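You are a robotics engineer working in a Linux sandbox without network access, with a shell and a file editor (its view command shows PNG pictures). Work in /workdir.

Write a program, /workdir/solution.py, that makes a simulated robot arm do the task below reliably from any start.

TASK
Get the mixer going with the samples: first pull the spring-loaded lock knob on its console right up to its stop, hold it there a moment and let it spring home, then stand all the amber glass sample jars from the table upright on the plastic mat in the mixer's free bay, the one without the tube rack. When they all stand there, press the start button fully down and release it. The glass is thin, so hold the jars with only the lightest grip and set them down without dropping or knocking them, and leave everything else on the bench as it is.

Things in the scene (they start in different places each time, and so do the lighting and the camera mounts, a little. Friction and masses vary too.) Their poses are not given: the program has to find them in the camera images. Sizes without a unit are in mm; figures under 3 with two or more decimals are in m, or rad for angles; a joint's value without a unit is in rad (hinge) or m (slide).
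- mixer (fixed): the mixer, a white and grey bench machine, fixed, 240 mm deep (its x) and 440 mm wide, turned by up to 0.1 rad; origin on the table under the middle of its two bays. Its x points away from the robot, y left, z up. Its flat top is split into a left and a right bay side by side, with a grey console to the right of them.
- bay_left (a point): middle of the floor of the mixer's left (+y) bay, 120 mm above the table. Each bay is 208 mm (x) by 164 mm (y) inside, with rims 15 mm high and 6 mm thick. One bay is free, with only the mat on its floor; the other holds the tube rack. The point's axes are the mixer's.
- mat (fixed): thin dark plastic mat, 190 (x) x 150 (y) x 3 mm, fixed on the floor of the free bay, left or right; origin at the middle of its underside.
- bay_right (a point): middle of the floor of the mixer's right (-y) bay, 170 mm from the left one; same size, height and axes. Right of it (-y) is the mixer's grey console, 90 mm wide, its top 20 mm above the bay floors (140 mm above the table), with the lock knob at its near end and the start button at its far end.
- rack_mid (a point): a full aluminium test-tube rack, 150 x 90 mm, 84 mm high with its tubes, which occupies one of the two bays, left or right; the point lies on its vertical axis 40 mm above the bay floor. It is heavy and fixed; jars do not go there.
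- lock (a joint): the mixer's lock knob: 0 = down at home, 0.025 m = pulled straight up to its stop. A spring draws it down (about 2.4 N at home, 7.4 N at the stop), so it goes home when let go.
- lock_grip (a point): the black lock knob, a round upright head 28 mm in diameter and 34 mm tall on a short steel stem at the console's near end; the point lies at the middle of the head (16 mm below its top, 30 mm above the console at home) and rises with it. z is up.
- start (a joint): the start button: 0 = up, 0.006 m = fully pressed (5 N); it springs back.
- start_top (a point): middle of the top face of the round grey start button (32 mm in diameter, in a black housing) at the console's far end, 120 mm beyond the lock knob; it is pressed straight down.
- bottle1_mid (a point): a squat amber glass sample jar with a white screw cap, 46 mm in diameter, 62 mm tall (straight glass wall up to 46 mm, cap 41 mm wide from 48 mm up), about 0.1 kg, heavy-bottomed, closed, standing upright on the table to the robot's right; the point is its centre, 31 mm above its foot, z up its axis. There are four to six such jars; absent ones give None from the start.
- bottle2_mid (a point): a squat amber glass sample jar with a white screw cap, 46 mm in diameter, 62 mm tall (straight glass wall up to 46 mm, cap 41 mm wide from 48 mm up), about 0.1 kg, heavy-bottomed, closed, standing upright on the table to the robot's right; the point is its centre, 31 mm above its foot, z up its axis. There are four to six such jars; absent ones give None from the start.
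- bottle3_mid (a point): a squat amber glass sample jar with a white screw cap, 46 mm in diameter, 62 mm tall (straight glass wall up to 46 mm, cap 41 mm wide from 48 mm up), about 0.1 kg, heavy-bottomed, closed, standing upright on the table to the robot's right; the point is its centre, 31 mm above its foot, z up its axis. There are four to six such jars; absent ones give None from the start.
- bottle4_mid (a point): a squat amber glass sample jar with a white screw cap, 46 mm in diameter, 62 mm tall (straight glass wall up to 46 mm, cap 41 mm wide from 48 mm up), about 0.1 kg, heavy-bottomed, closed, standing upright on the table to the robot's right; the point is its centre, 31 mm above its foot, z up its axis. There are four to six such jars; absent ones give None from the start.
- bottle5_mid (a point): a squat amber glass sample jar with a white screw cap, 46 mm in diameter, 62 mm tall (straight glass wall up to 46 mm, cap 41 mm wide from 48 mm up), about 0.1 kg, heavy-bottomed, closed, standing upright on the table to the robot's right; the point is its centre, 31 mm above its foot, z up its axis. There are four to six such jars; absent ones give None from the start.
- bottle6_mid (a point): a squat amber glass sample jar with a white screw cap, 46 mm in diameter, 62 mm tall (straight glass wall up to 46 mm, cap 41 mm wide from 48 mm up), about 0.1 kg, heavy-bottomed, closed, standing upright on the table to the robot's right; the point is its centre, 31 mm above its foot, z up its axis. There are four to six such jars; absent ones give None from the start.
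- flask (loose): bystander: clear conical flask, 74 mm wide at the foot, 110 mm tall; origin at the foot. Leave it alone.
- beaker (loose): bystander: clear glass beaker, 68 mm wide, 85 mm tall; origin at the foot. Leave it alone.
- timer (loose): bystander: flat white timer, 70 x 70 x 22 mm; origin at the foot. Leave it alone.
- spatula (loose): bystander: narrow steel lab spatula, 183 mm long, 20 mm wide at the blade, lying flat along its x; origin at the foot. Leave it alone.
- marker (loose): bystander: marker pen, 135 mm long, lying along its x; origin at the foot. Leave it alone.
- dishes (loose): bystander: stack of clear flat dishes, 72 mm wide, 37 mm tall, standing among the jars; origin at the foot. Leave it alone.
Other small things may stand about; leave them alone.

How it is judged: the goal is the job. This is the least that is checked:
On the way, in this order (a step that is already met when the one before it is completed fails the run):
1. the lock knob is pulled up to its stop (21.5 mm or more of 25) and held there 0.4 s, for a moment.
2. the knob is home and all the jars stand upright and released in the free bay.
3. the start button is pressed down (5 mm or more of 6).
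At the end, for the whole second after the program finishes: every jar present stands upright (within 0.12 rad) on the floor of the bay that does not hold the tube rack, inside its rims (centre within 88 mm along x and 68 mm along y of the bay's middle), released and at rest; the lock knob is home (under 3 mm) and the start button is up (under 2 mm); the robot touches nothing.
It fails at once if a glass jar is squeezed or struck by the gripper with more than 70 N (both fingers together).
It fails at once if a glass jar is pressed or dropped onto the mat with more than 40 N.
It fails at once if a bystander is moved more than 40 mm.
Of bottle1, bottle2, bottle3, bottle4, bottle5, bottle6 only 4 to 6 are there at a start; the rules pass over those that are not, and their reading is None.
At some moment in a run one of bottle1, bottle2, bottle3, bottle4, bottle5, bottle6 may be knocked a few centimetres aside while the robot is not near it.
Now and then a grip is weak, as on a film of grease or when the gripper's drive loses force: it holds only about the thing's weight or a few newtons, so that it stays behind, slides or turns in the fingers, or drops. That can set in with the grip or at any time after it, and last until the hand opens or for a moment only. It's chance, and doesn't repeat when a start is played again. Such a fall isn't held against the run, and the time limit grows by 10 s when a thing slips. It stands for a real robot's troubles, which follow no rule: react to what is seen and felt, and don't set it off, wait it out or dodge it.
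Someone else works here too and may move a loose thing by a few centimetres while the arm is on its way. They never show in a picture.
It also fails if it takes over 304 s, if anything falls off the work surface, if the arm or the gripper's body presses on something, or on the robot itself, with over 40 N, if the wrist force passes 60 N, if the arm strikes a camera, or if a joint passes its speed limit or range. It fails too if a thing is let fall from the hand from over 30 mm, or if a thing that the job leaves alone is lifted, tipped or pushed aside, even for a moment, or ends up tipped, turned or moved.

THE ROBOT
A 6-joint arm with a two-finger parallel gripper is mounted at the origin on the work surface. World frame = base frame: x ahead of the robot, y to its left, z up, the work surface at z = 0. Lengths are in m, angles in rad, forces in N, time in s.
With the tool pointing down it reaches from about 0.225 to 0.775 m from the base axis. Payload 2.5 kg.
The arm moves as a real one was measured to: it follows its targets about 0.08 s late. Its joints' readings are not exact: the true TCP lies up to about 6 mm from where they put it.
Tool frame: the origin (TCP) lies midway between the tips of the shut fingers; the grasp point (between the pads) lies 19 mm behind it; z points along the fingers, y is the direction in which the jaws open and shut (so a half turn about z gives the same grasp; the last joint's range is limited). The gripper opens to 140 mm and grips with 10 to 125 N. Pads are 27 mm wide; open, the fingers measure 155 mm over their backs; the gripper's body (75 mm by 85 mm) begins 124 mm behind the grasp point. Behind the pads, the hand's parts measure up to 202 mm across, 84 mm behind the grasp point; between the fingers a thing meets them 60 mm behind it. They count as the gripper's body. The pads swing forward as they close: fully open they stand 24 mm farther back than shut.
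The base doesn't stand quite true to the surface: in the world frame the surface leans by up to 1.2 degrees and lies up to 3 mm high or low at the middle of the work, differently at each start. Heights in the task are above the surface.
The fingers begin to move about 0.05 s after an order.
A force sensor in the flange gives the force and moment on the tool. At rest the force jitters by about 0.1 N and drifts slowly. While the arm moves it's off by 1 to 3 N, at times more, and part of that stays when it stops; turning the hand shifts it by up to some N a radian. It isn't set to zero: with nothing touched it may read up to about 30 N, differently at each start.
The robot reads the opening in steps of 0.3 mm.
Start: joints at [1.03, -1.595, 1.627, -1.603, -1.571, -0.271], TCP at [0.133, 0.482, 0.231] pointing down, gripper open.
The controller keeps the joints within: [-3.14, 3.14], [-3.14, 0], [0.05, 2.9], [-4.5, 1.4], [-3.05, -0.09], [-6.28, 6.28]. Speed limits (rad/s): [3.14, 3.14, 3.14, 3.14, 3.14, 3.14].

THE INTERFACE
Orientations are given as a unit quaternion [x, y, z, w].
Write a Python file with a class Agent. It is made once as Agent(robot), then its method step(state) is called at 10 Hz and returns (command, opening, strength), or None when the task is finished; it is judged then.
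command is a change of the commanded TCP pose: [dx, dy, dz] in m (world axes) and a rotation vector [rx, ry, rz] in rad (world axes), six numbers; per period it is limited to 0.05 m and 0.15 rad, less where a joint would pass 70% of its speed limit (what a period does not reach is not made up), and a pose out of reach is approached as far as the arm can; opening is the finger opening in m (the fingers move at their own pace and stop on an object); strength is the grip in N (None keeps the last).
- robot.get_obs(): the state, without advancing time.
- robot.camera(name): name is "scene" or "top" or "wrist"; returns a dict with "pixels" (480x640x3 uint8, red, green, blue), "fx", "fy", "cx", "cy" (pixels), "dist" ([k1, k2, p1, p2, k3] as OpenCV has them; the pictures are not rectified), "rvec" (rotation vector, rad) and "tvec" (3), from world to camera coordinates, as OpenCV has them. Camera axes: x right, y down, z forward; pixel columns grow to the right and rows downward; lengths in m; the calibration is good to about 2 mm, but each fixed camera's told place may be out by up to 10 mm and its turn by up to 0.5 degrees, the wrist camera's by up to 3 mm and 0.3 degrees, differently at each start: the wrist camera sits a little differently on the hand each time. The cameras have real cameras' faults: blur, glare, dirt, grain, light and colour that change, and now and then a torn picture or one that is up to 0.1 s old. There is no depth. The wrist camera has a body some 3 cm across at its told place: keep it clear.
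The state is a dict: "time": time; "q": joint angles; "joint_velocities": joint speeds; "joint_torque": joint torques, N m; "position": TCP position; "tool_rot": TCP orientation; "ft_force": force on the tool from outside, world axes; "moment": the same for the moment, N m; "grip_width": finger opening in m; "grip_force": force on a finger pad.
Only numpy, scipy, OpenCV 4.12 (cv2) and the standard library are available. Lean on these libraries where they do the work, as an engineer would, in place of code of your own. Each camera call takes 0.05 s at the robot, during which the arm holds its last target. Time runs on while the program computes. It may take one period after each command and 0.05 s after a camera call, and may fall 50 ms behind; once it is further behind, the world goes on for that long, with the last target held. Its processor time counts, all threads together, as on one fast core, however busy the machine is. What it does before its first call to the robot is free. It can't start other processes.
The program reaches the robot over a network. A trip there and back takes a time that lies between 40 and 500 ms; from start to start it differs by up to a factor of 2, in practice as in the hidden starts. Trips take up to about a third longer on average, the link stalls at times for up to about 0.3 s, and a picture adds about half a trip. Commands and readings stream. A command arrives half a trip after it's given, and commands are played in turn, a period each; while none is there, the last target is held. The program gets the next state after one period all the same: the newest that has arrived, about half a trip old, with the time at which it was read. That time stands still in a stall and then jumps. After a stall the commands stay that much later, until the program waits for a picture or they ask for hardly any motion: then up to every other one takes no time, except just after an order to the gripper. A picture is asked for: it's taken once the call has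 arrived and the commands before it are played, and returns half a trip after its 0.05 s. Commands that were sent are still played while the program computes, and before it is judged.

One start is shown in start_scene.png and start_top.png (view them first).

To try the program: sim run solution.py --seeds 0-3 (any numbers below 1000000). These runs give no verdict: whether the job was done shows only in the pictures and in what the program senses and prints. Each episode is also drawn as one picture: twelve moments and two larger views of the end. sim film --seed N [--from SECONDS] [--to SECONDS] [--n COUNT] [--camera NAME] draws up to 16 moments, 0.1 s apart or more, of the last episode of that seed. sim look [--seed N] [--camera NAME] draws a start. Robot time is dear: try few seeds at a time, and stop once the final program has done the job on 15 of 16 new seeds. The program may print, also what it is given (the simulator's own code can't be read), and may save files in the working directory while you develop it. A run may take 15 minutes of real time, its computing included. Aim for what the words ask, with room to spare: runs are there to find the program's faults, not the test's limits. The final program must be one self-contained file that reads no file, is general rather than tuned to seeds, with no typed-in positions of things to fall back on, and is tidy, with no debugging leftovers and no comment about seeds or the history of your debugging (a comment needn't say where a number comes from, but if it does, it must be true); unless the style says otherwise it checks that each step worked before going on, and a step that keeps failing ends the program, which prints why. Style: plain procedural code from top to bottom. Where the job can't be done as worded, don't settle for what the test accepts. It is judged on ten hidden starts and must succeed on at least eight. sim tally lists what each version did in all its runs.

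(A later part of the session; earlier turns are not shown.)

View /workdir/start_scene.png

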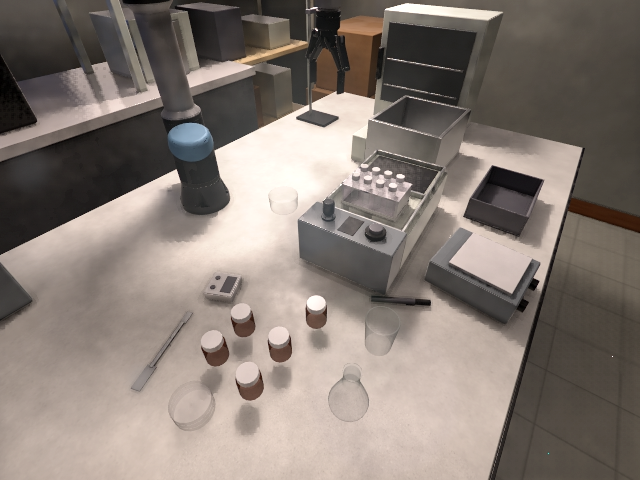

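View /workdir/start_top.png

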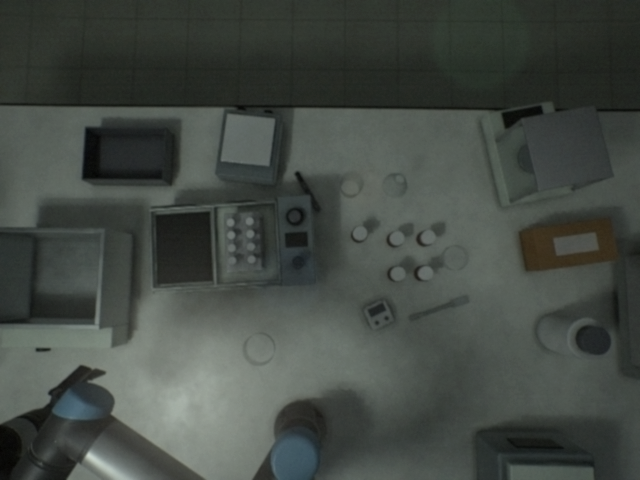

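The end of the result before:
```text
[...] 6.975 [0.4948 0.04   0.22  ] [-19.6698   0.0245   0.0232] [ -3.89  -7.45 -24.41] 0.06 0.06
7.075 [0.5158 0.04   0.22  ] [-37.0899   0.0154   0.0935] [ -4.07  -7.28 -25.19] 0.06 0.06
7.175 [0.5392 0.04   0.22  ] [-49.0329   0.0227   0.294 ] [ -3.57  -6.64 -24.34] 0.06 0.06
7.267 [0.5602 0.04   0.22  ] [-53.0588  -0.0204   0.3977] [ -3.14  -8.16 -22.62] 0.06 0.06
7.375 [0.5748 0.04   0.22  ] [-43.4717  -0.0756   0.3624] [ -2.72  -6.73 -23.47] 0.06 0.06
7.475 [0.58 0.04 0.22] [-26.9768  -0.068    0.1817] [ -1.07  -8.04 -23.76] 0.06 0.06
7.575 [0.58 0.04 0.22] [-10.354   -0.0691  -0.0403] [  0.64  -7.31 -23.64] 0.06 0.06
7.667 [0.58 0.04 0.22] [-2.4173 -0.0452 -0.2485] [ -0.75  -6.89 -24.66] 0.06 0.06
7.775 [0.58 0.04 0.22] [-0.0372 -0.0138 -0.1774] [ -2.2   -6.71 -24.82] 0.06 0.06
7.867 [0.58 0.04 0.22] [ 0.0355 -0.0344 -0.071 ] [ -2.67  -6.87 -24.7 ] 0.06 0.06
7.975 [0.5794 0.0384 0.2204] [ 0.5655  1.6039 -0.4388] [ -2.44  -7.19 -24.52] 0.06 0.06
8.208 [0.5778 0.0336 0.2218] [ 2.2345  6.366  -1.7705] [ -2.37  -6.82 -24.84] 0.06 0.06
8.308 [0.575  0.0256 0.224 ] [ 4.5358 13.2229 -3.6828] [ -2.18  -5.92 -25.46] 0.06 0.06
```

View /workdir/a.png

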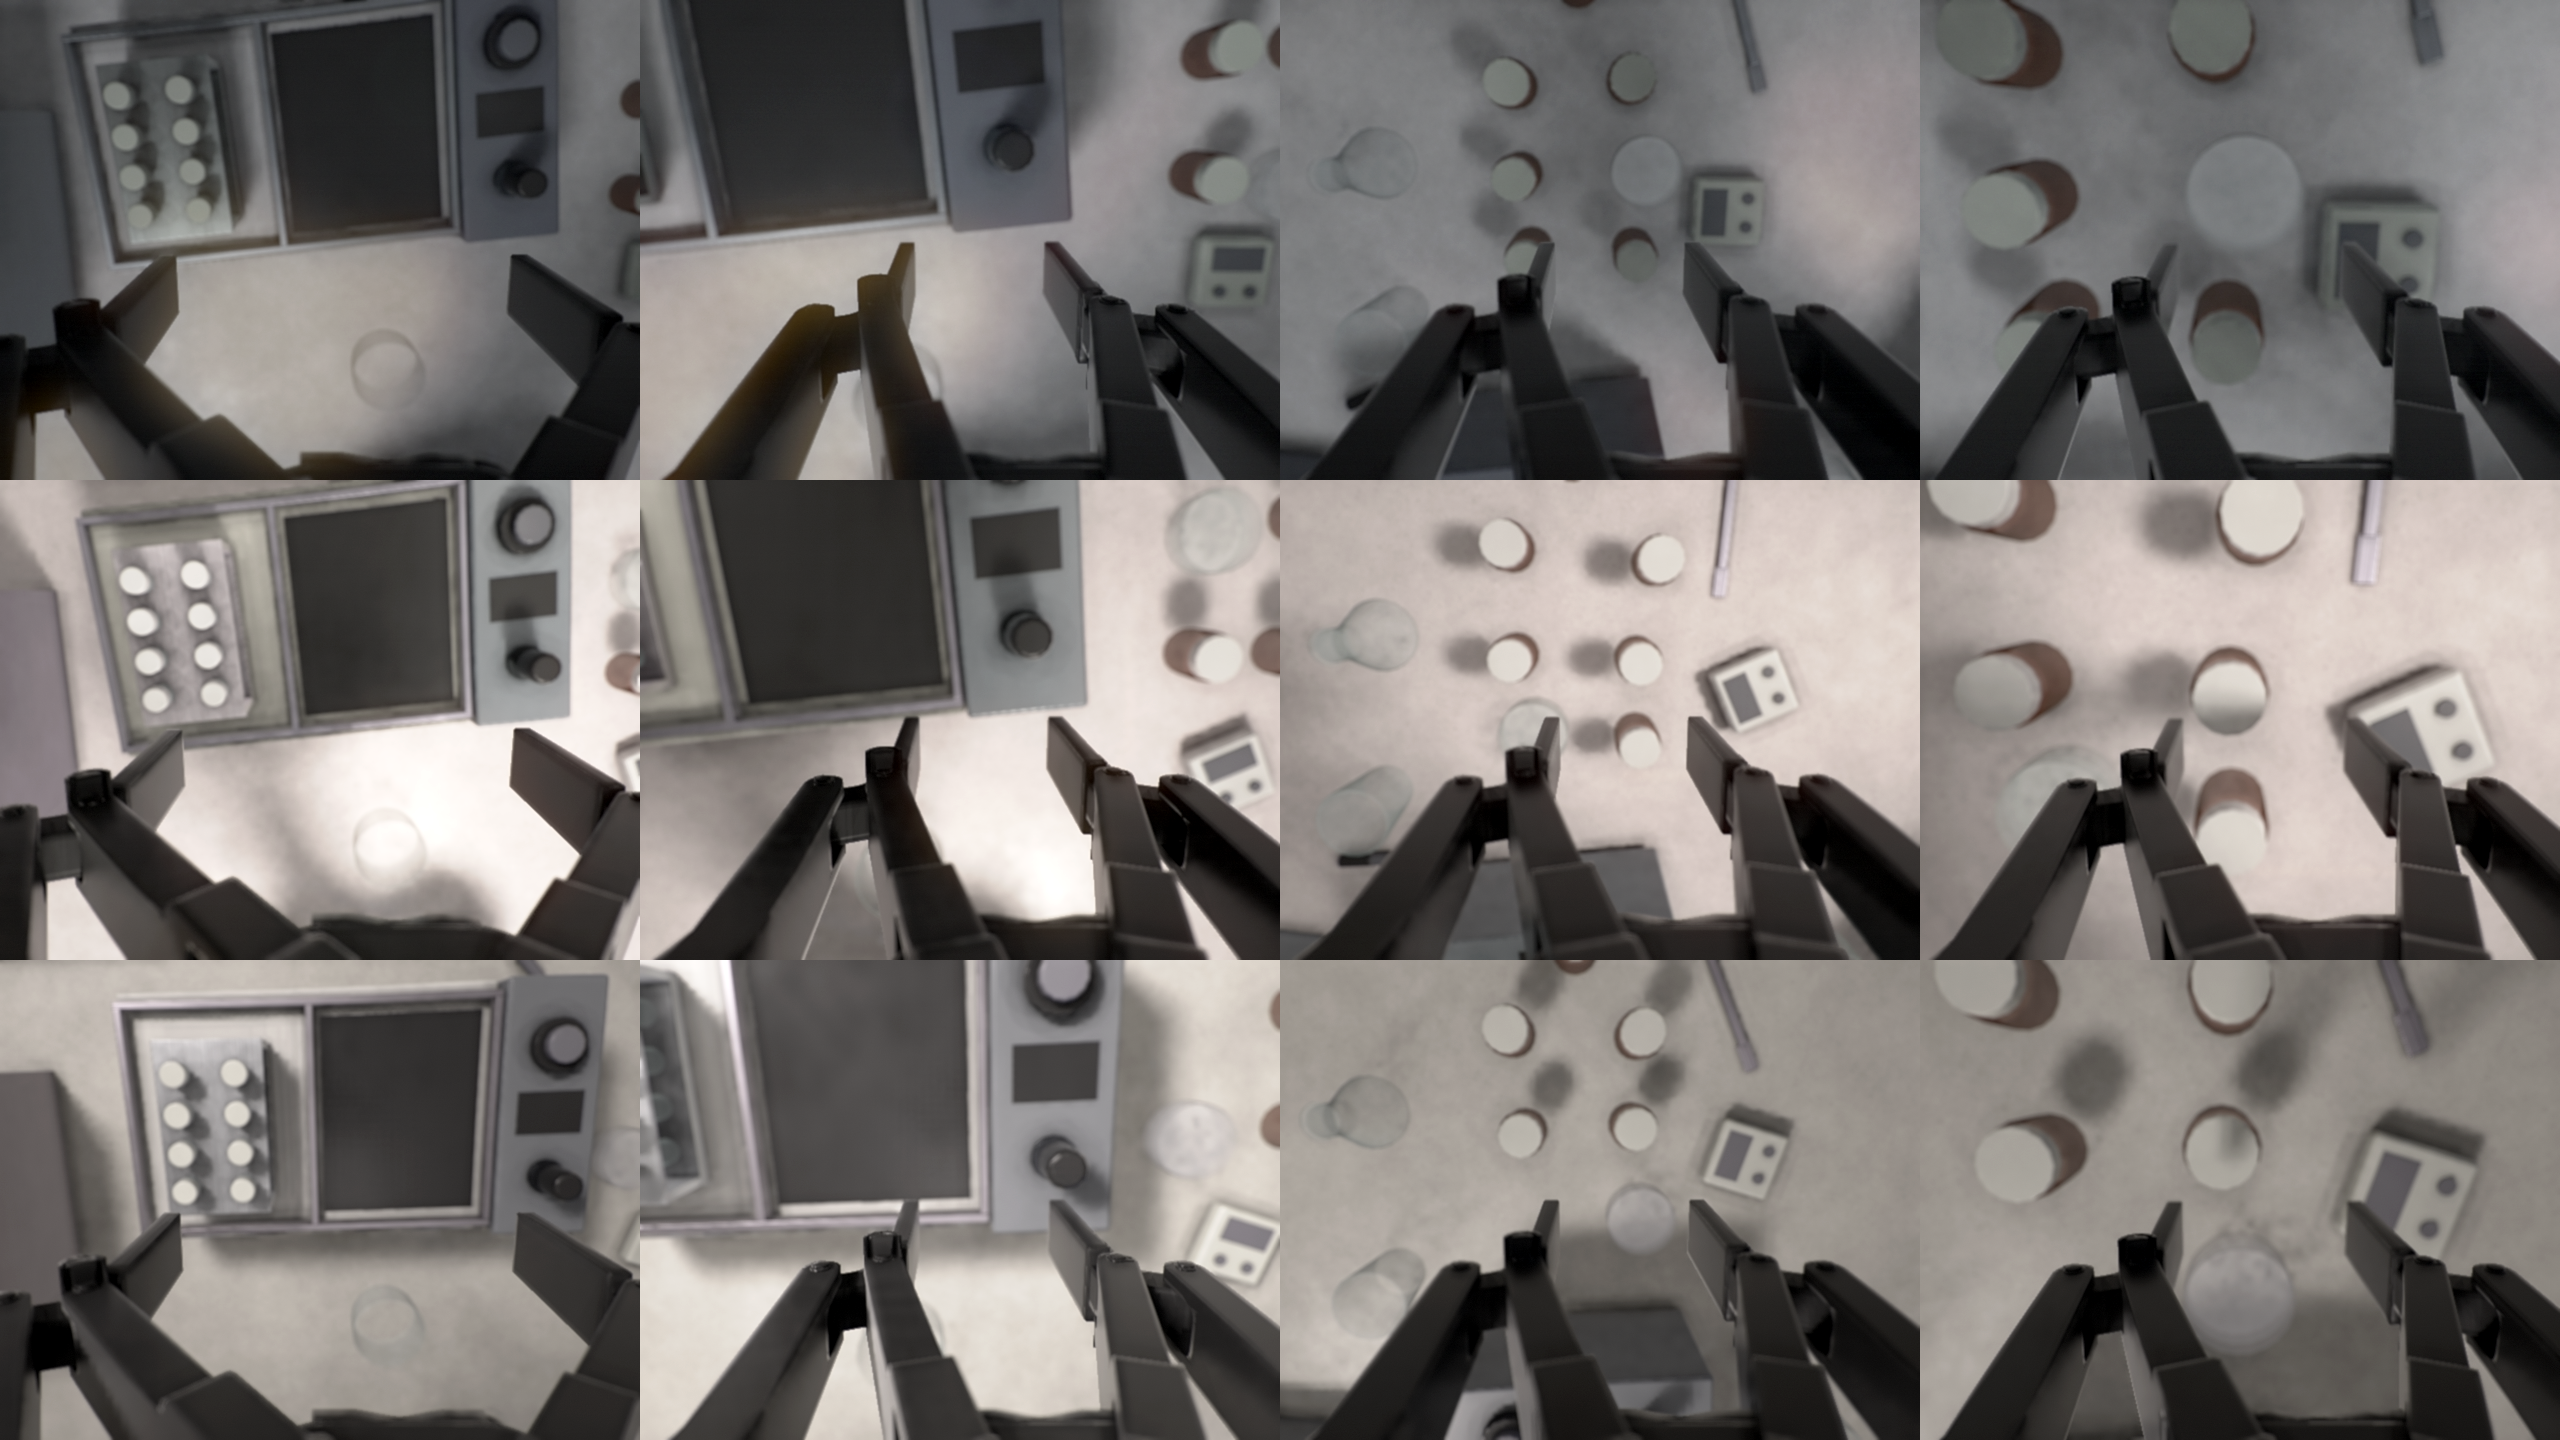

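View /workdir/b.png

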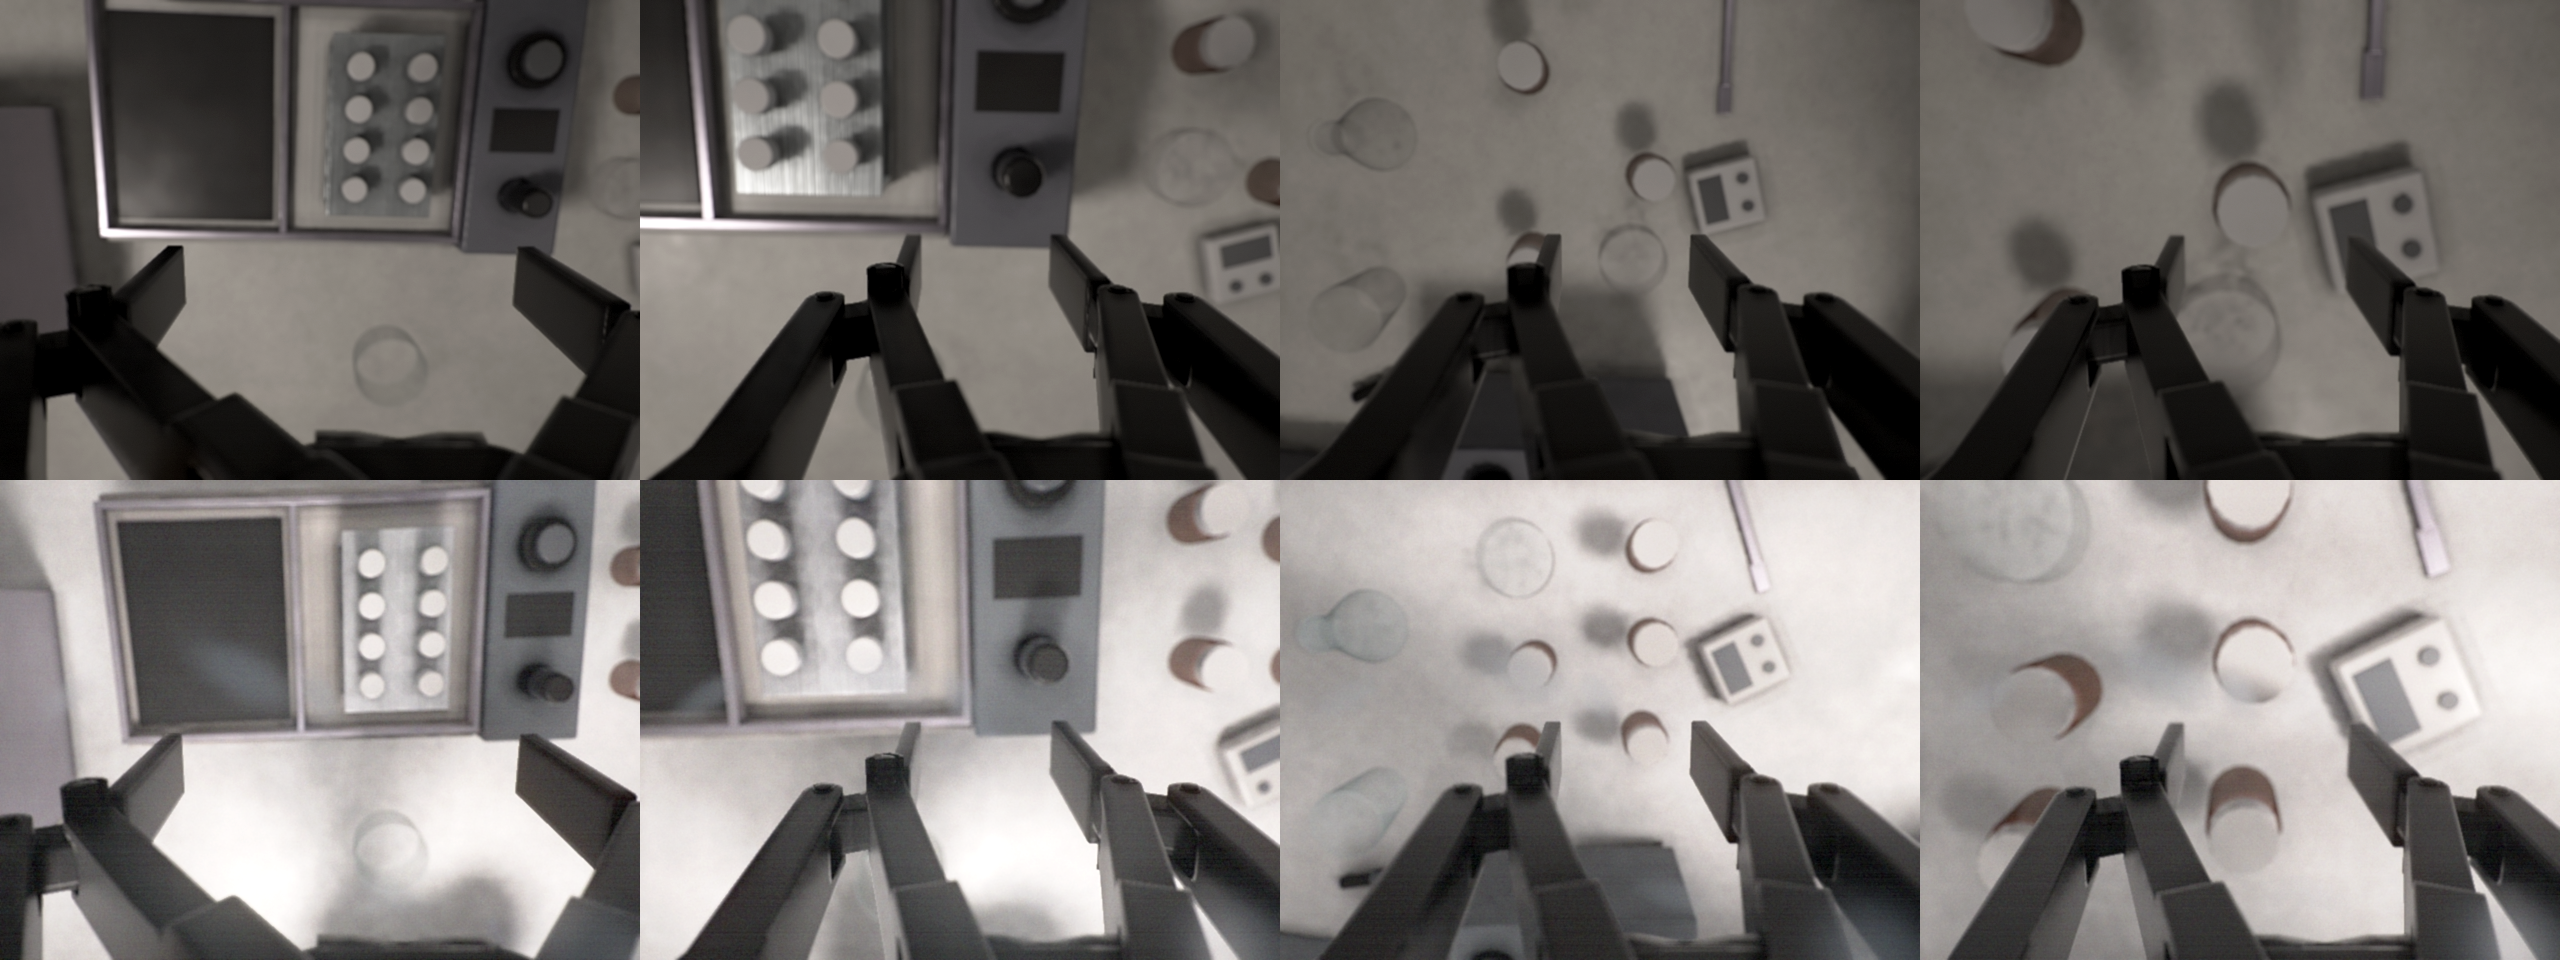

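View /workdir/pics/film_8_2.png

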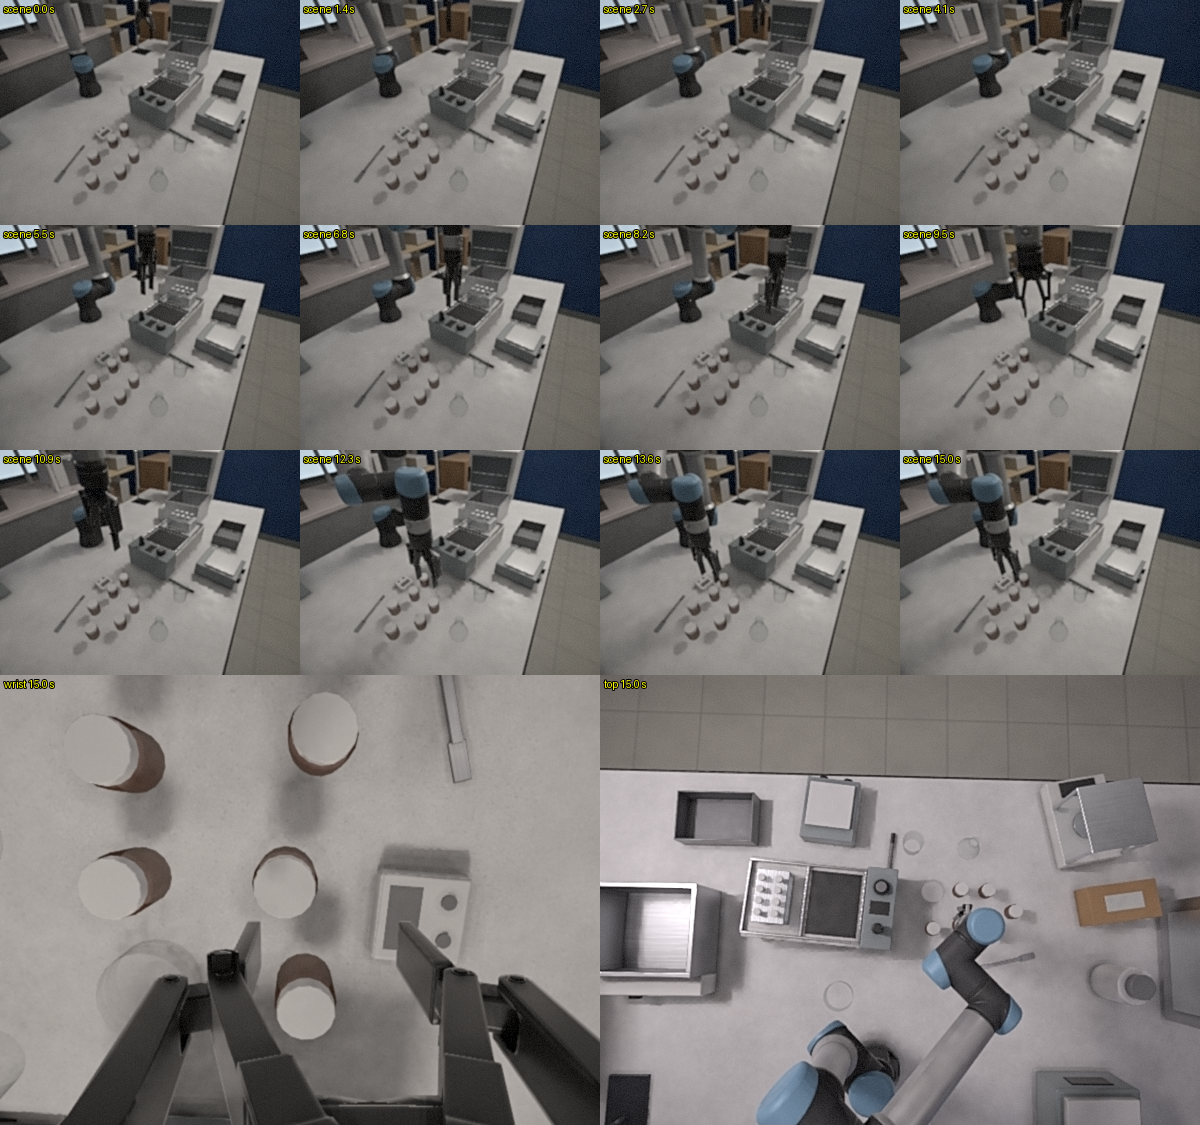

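```bash
cd /workdir; cat > vis.py <<'E'
import numpy as np,cv2,pickle,glob
from scipy import ndimage,optimize
from scipy.spatial.transform import Rotation
np.set_printoptions(precision=4,suppress=True,linewidth=200)
def make_view(shot):
    K=np.array([[shot['fx'],0,shot['cx']],[0,shot['fy'],shot['cy']],[0,0,1]])
    rgb=cv2.undistort(shot['pixels'],K,np.asarray(shot['dist'])).astype(np.float32)
    R=Rotation.from_rotvec(shot['rvec']).as_matrix()
    return dict(K=K,R=R,eye=-R.T@shot['tvec'],rgb=rgb,log=np.log(rgb.mean(2)+8),st=shot['st'])
def project(v,P):
    q=(P-v['eye'])@(v['K']@v['R']).T
    return q[...,:2]/q[...,2:]
def sample(im,uv): return ndimage.map_coordinates(im,[uv[...,1],uv[...,0]],order=1,cval=np.nan)
def line(a,b,side,n=12):
    a,b=np.array(a,float),np.array(b,float)
    p=a+np.linspace(.08,.92,n)[:,None]*(b-a)
    return np.hstack([p,np.tile((b-a)/np.linalg.norm(b-a)*side,(n,1))])
def rect(c,w,h,side,n=12):
    k=[np.add(c,[w/2*i,h/2*j,0]) for i,j in((1,1),(-1,1),(-1,-1),(1,-1))]
    return np.vstack([line(k[i],k[(i+1)%4],side,n) for i in range(4)])
def circ(c,r,side,n=32):
    a=np.arange(n)*2*np.pi/n
    return np.c_[c[0]+r*np.cos(a),c[1]+r*np.sin(a),c[2]+0*a,-np.sin(a)*side,np.cos(a)*side,0*a]
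def fit(views,model,x0,prior,reaches=(12,6,3),masks=None):
    x=np.array(x0,float)
    for reach in reaches:
        M=model(x);T=[]
        for v in views:
            uv=project(v,M[:,:3]);t=project(v,M[:,:3]+1e-4*M[:,3:])-uv;t/=np.linalg.norm(t,axis=1)[:,None]
            n=np.c_[-t[:,1],t[:,0]]
            s=np.arange(-reach-1,reach+1.1,.5)
            pr=np.mean([sample(v['log'],uv[:,None]+s[:,None]*n[:,None]+k*t[:,None]) for k in(-2,0,2)],0)
            g=ndimage.gaussian_filter1d(pr,2,axis=1,order=1,mode='nearest')*2
            ok=np.isfinite(g).all(1);g=np.nan_to_num(g);i=g.argmax(1)
            ok&=(g.max(1)>.015)&(i>0)&(i<len(s)-1)
            if masks: ok&=masks(v,uv)
            T.append((v,ok,uv+s[i][:,None]*n,n))
        def res(p):
            M=model(p)
            return np.concatenate([((project(v,M[ok,:3])-e[ok])*n[ok]).sum(1) for v,ok,e,n in T]+[(p-x0)/prior])
        r=optimize.least_squares(res,x,loss='soft_l1',f_scale=.7,x_scale=.01);x=r.x
    return x,r.fun,T
def load():
    return [[make_view(p) for p in pickle.load(open(f,'rb'))[0]] for f in sorted(glob.glob('d/f_*'))]
def draw(v,M,sc=1):
    im=cv2.resize(np.clip(v['rgb'][...,::-1]*200/np.percentile(v['rgb'],95),0,255).astype('u1'),None,fx=sc,fy=sc)
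    for p in (project(v,M[:,:3])+.5)*sc-.5: cv2.circle(im,tuple(np.round(p).astype(int).tolist()),1,(0,0,255),-1)
    return im
E
cat > an2.py <<'E'
from vis import *
D=load()
def fingers(x,v):
    st=v['st'];w=st['grip_width']/2;z=-.024;t=.0075;h=.0135
    M=[]
    for s in(1,-1):
        M+=[line([h,s*w,z],[h,s*(w+t),z],-s,5),line([-h,s*w,z],[h,s*w,z],-s),line([h,s*(w+t),z],[h,s*(w+t),z-.03],-s),line([-h,s*w,z-.03],[-h,s*w,z],-s)]
    M=np.vstack(M);R=Rotation.from_quat(st['tool_rot']).as_matrix()
    return np.c_[(M[:,:3]+x)@R.T+st['position'],M[:,3:]@R.T]
ims=[]
for V in D:
    v=V[2]
    x,r,T=fit([v],lambda x:fingers(x,v),np.zeros(3),np.full(3,.003))
    print(x*1e3,len(r),np.median(abs(r)))
    ims.append(draw(v,fingers(x,v),2)[440:820])
cv2.imwrite('a.png',np.vstack(ims))
E
python3 an2.py
```

View /workdir/a.png

```text
[-1.7818  0.9529 -1.7863] 85 1.017780885059003
[-0.9568 -1.7384 -2.4551] 85 1.0402007020108062
[ 1.1823  0.1792 -0.2785] 85 1.3515813033094826
[ 0.2015  0.2426 -3.7643] 85 1.4873624987145813
[ 2.5274  1.0387 -1.1245] 85 1.0633380149170009
[ 0.2487  1.0715 -4.1049] 85 1.0412770496341968
```

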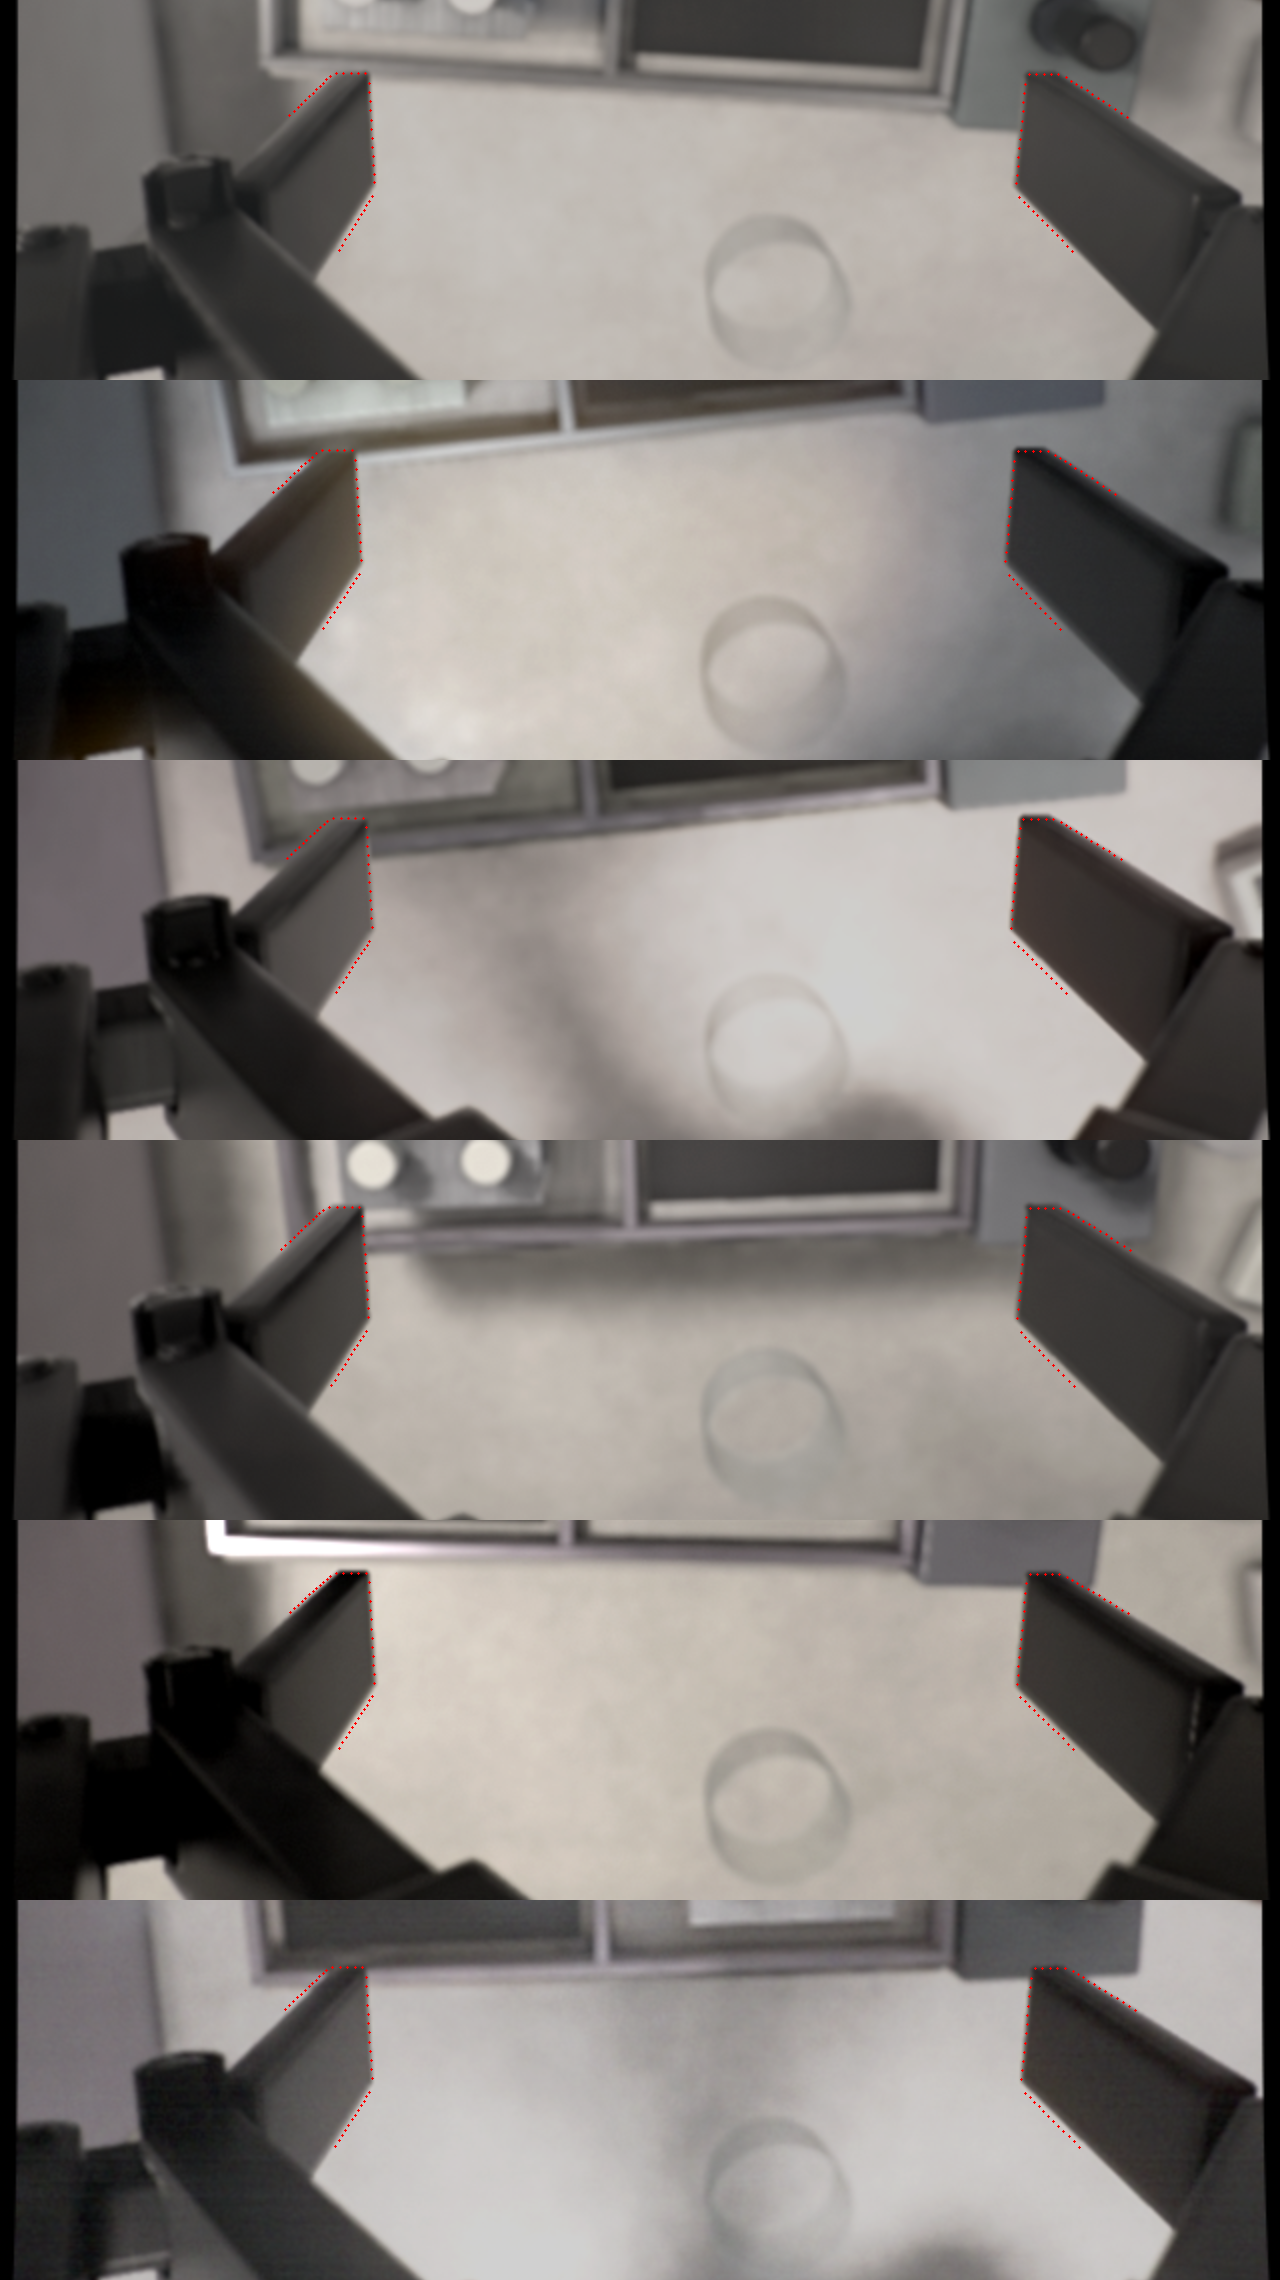

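```bash
cd /workdir; sed -i "s/log=np.log(rgb.mean(2)+8)/log=(rgb.mean(2)\/255)**1.6/; s/ok=np.isfinite(g).all(1);/g=g\/(pr.mean(1,keepdims=True)+.005);ok=np.isfinite(g).all(1);/" vis.py
python3 an2.py
cat > an3.py <<'E'
from vis import *
D=load()
def ortho(v,im,z,x1,y1,h,w,res):
    A=np.array([[0,-res,x1],[-res,0,y1],[0,0,z]])-np.outer(v['eye'],[0,0,1])
    return cv2.warpPerspective(im,v['K']@v['R']@A,(w,h),flags=cv2.WARP_INVERSE_MAP|cv2.INTER_LINEAR)
V=D[0]
ims=[ortho(V[i],V[i]['rgb'],.14,.68,.25,1200,1200,.00025)[...,::-1] for i in(2,3,5,6)]
cv2.imwrite('a.png',np.vstack([np.hstack(ims[:2]),np.hstack(ims[2:])]))
E
python3 an3.py
```

View /workdir/a.png

```text
[-1.7506  0.969  -1.2248] 85 1.0158892223932146
[-0.6926 -1.7515 -1.8253] 83 1.0335323824364506
[2.0958 0.0972 0.3534] 80 0.7887922606766287
[ 0.4641  0.3063 -3.2747] 85 1.3299927596103254
[ 2.7317  1.0755 -0.4039] 85 1.0543627004218779
[ 0.3025  1.1151 -3.5491] 85 0.9980860746277286
[ WARN:0@1.522] global loadsave.cpp:1063 imwrite_ Unsupported depth image for selected encoder is fallbacked to CV_8U.
```

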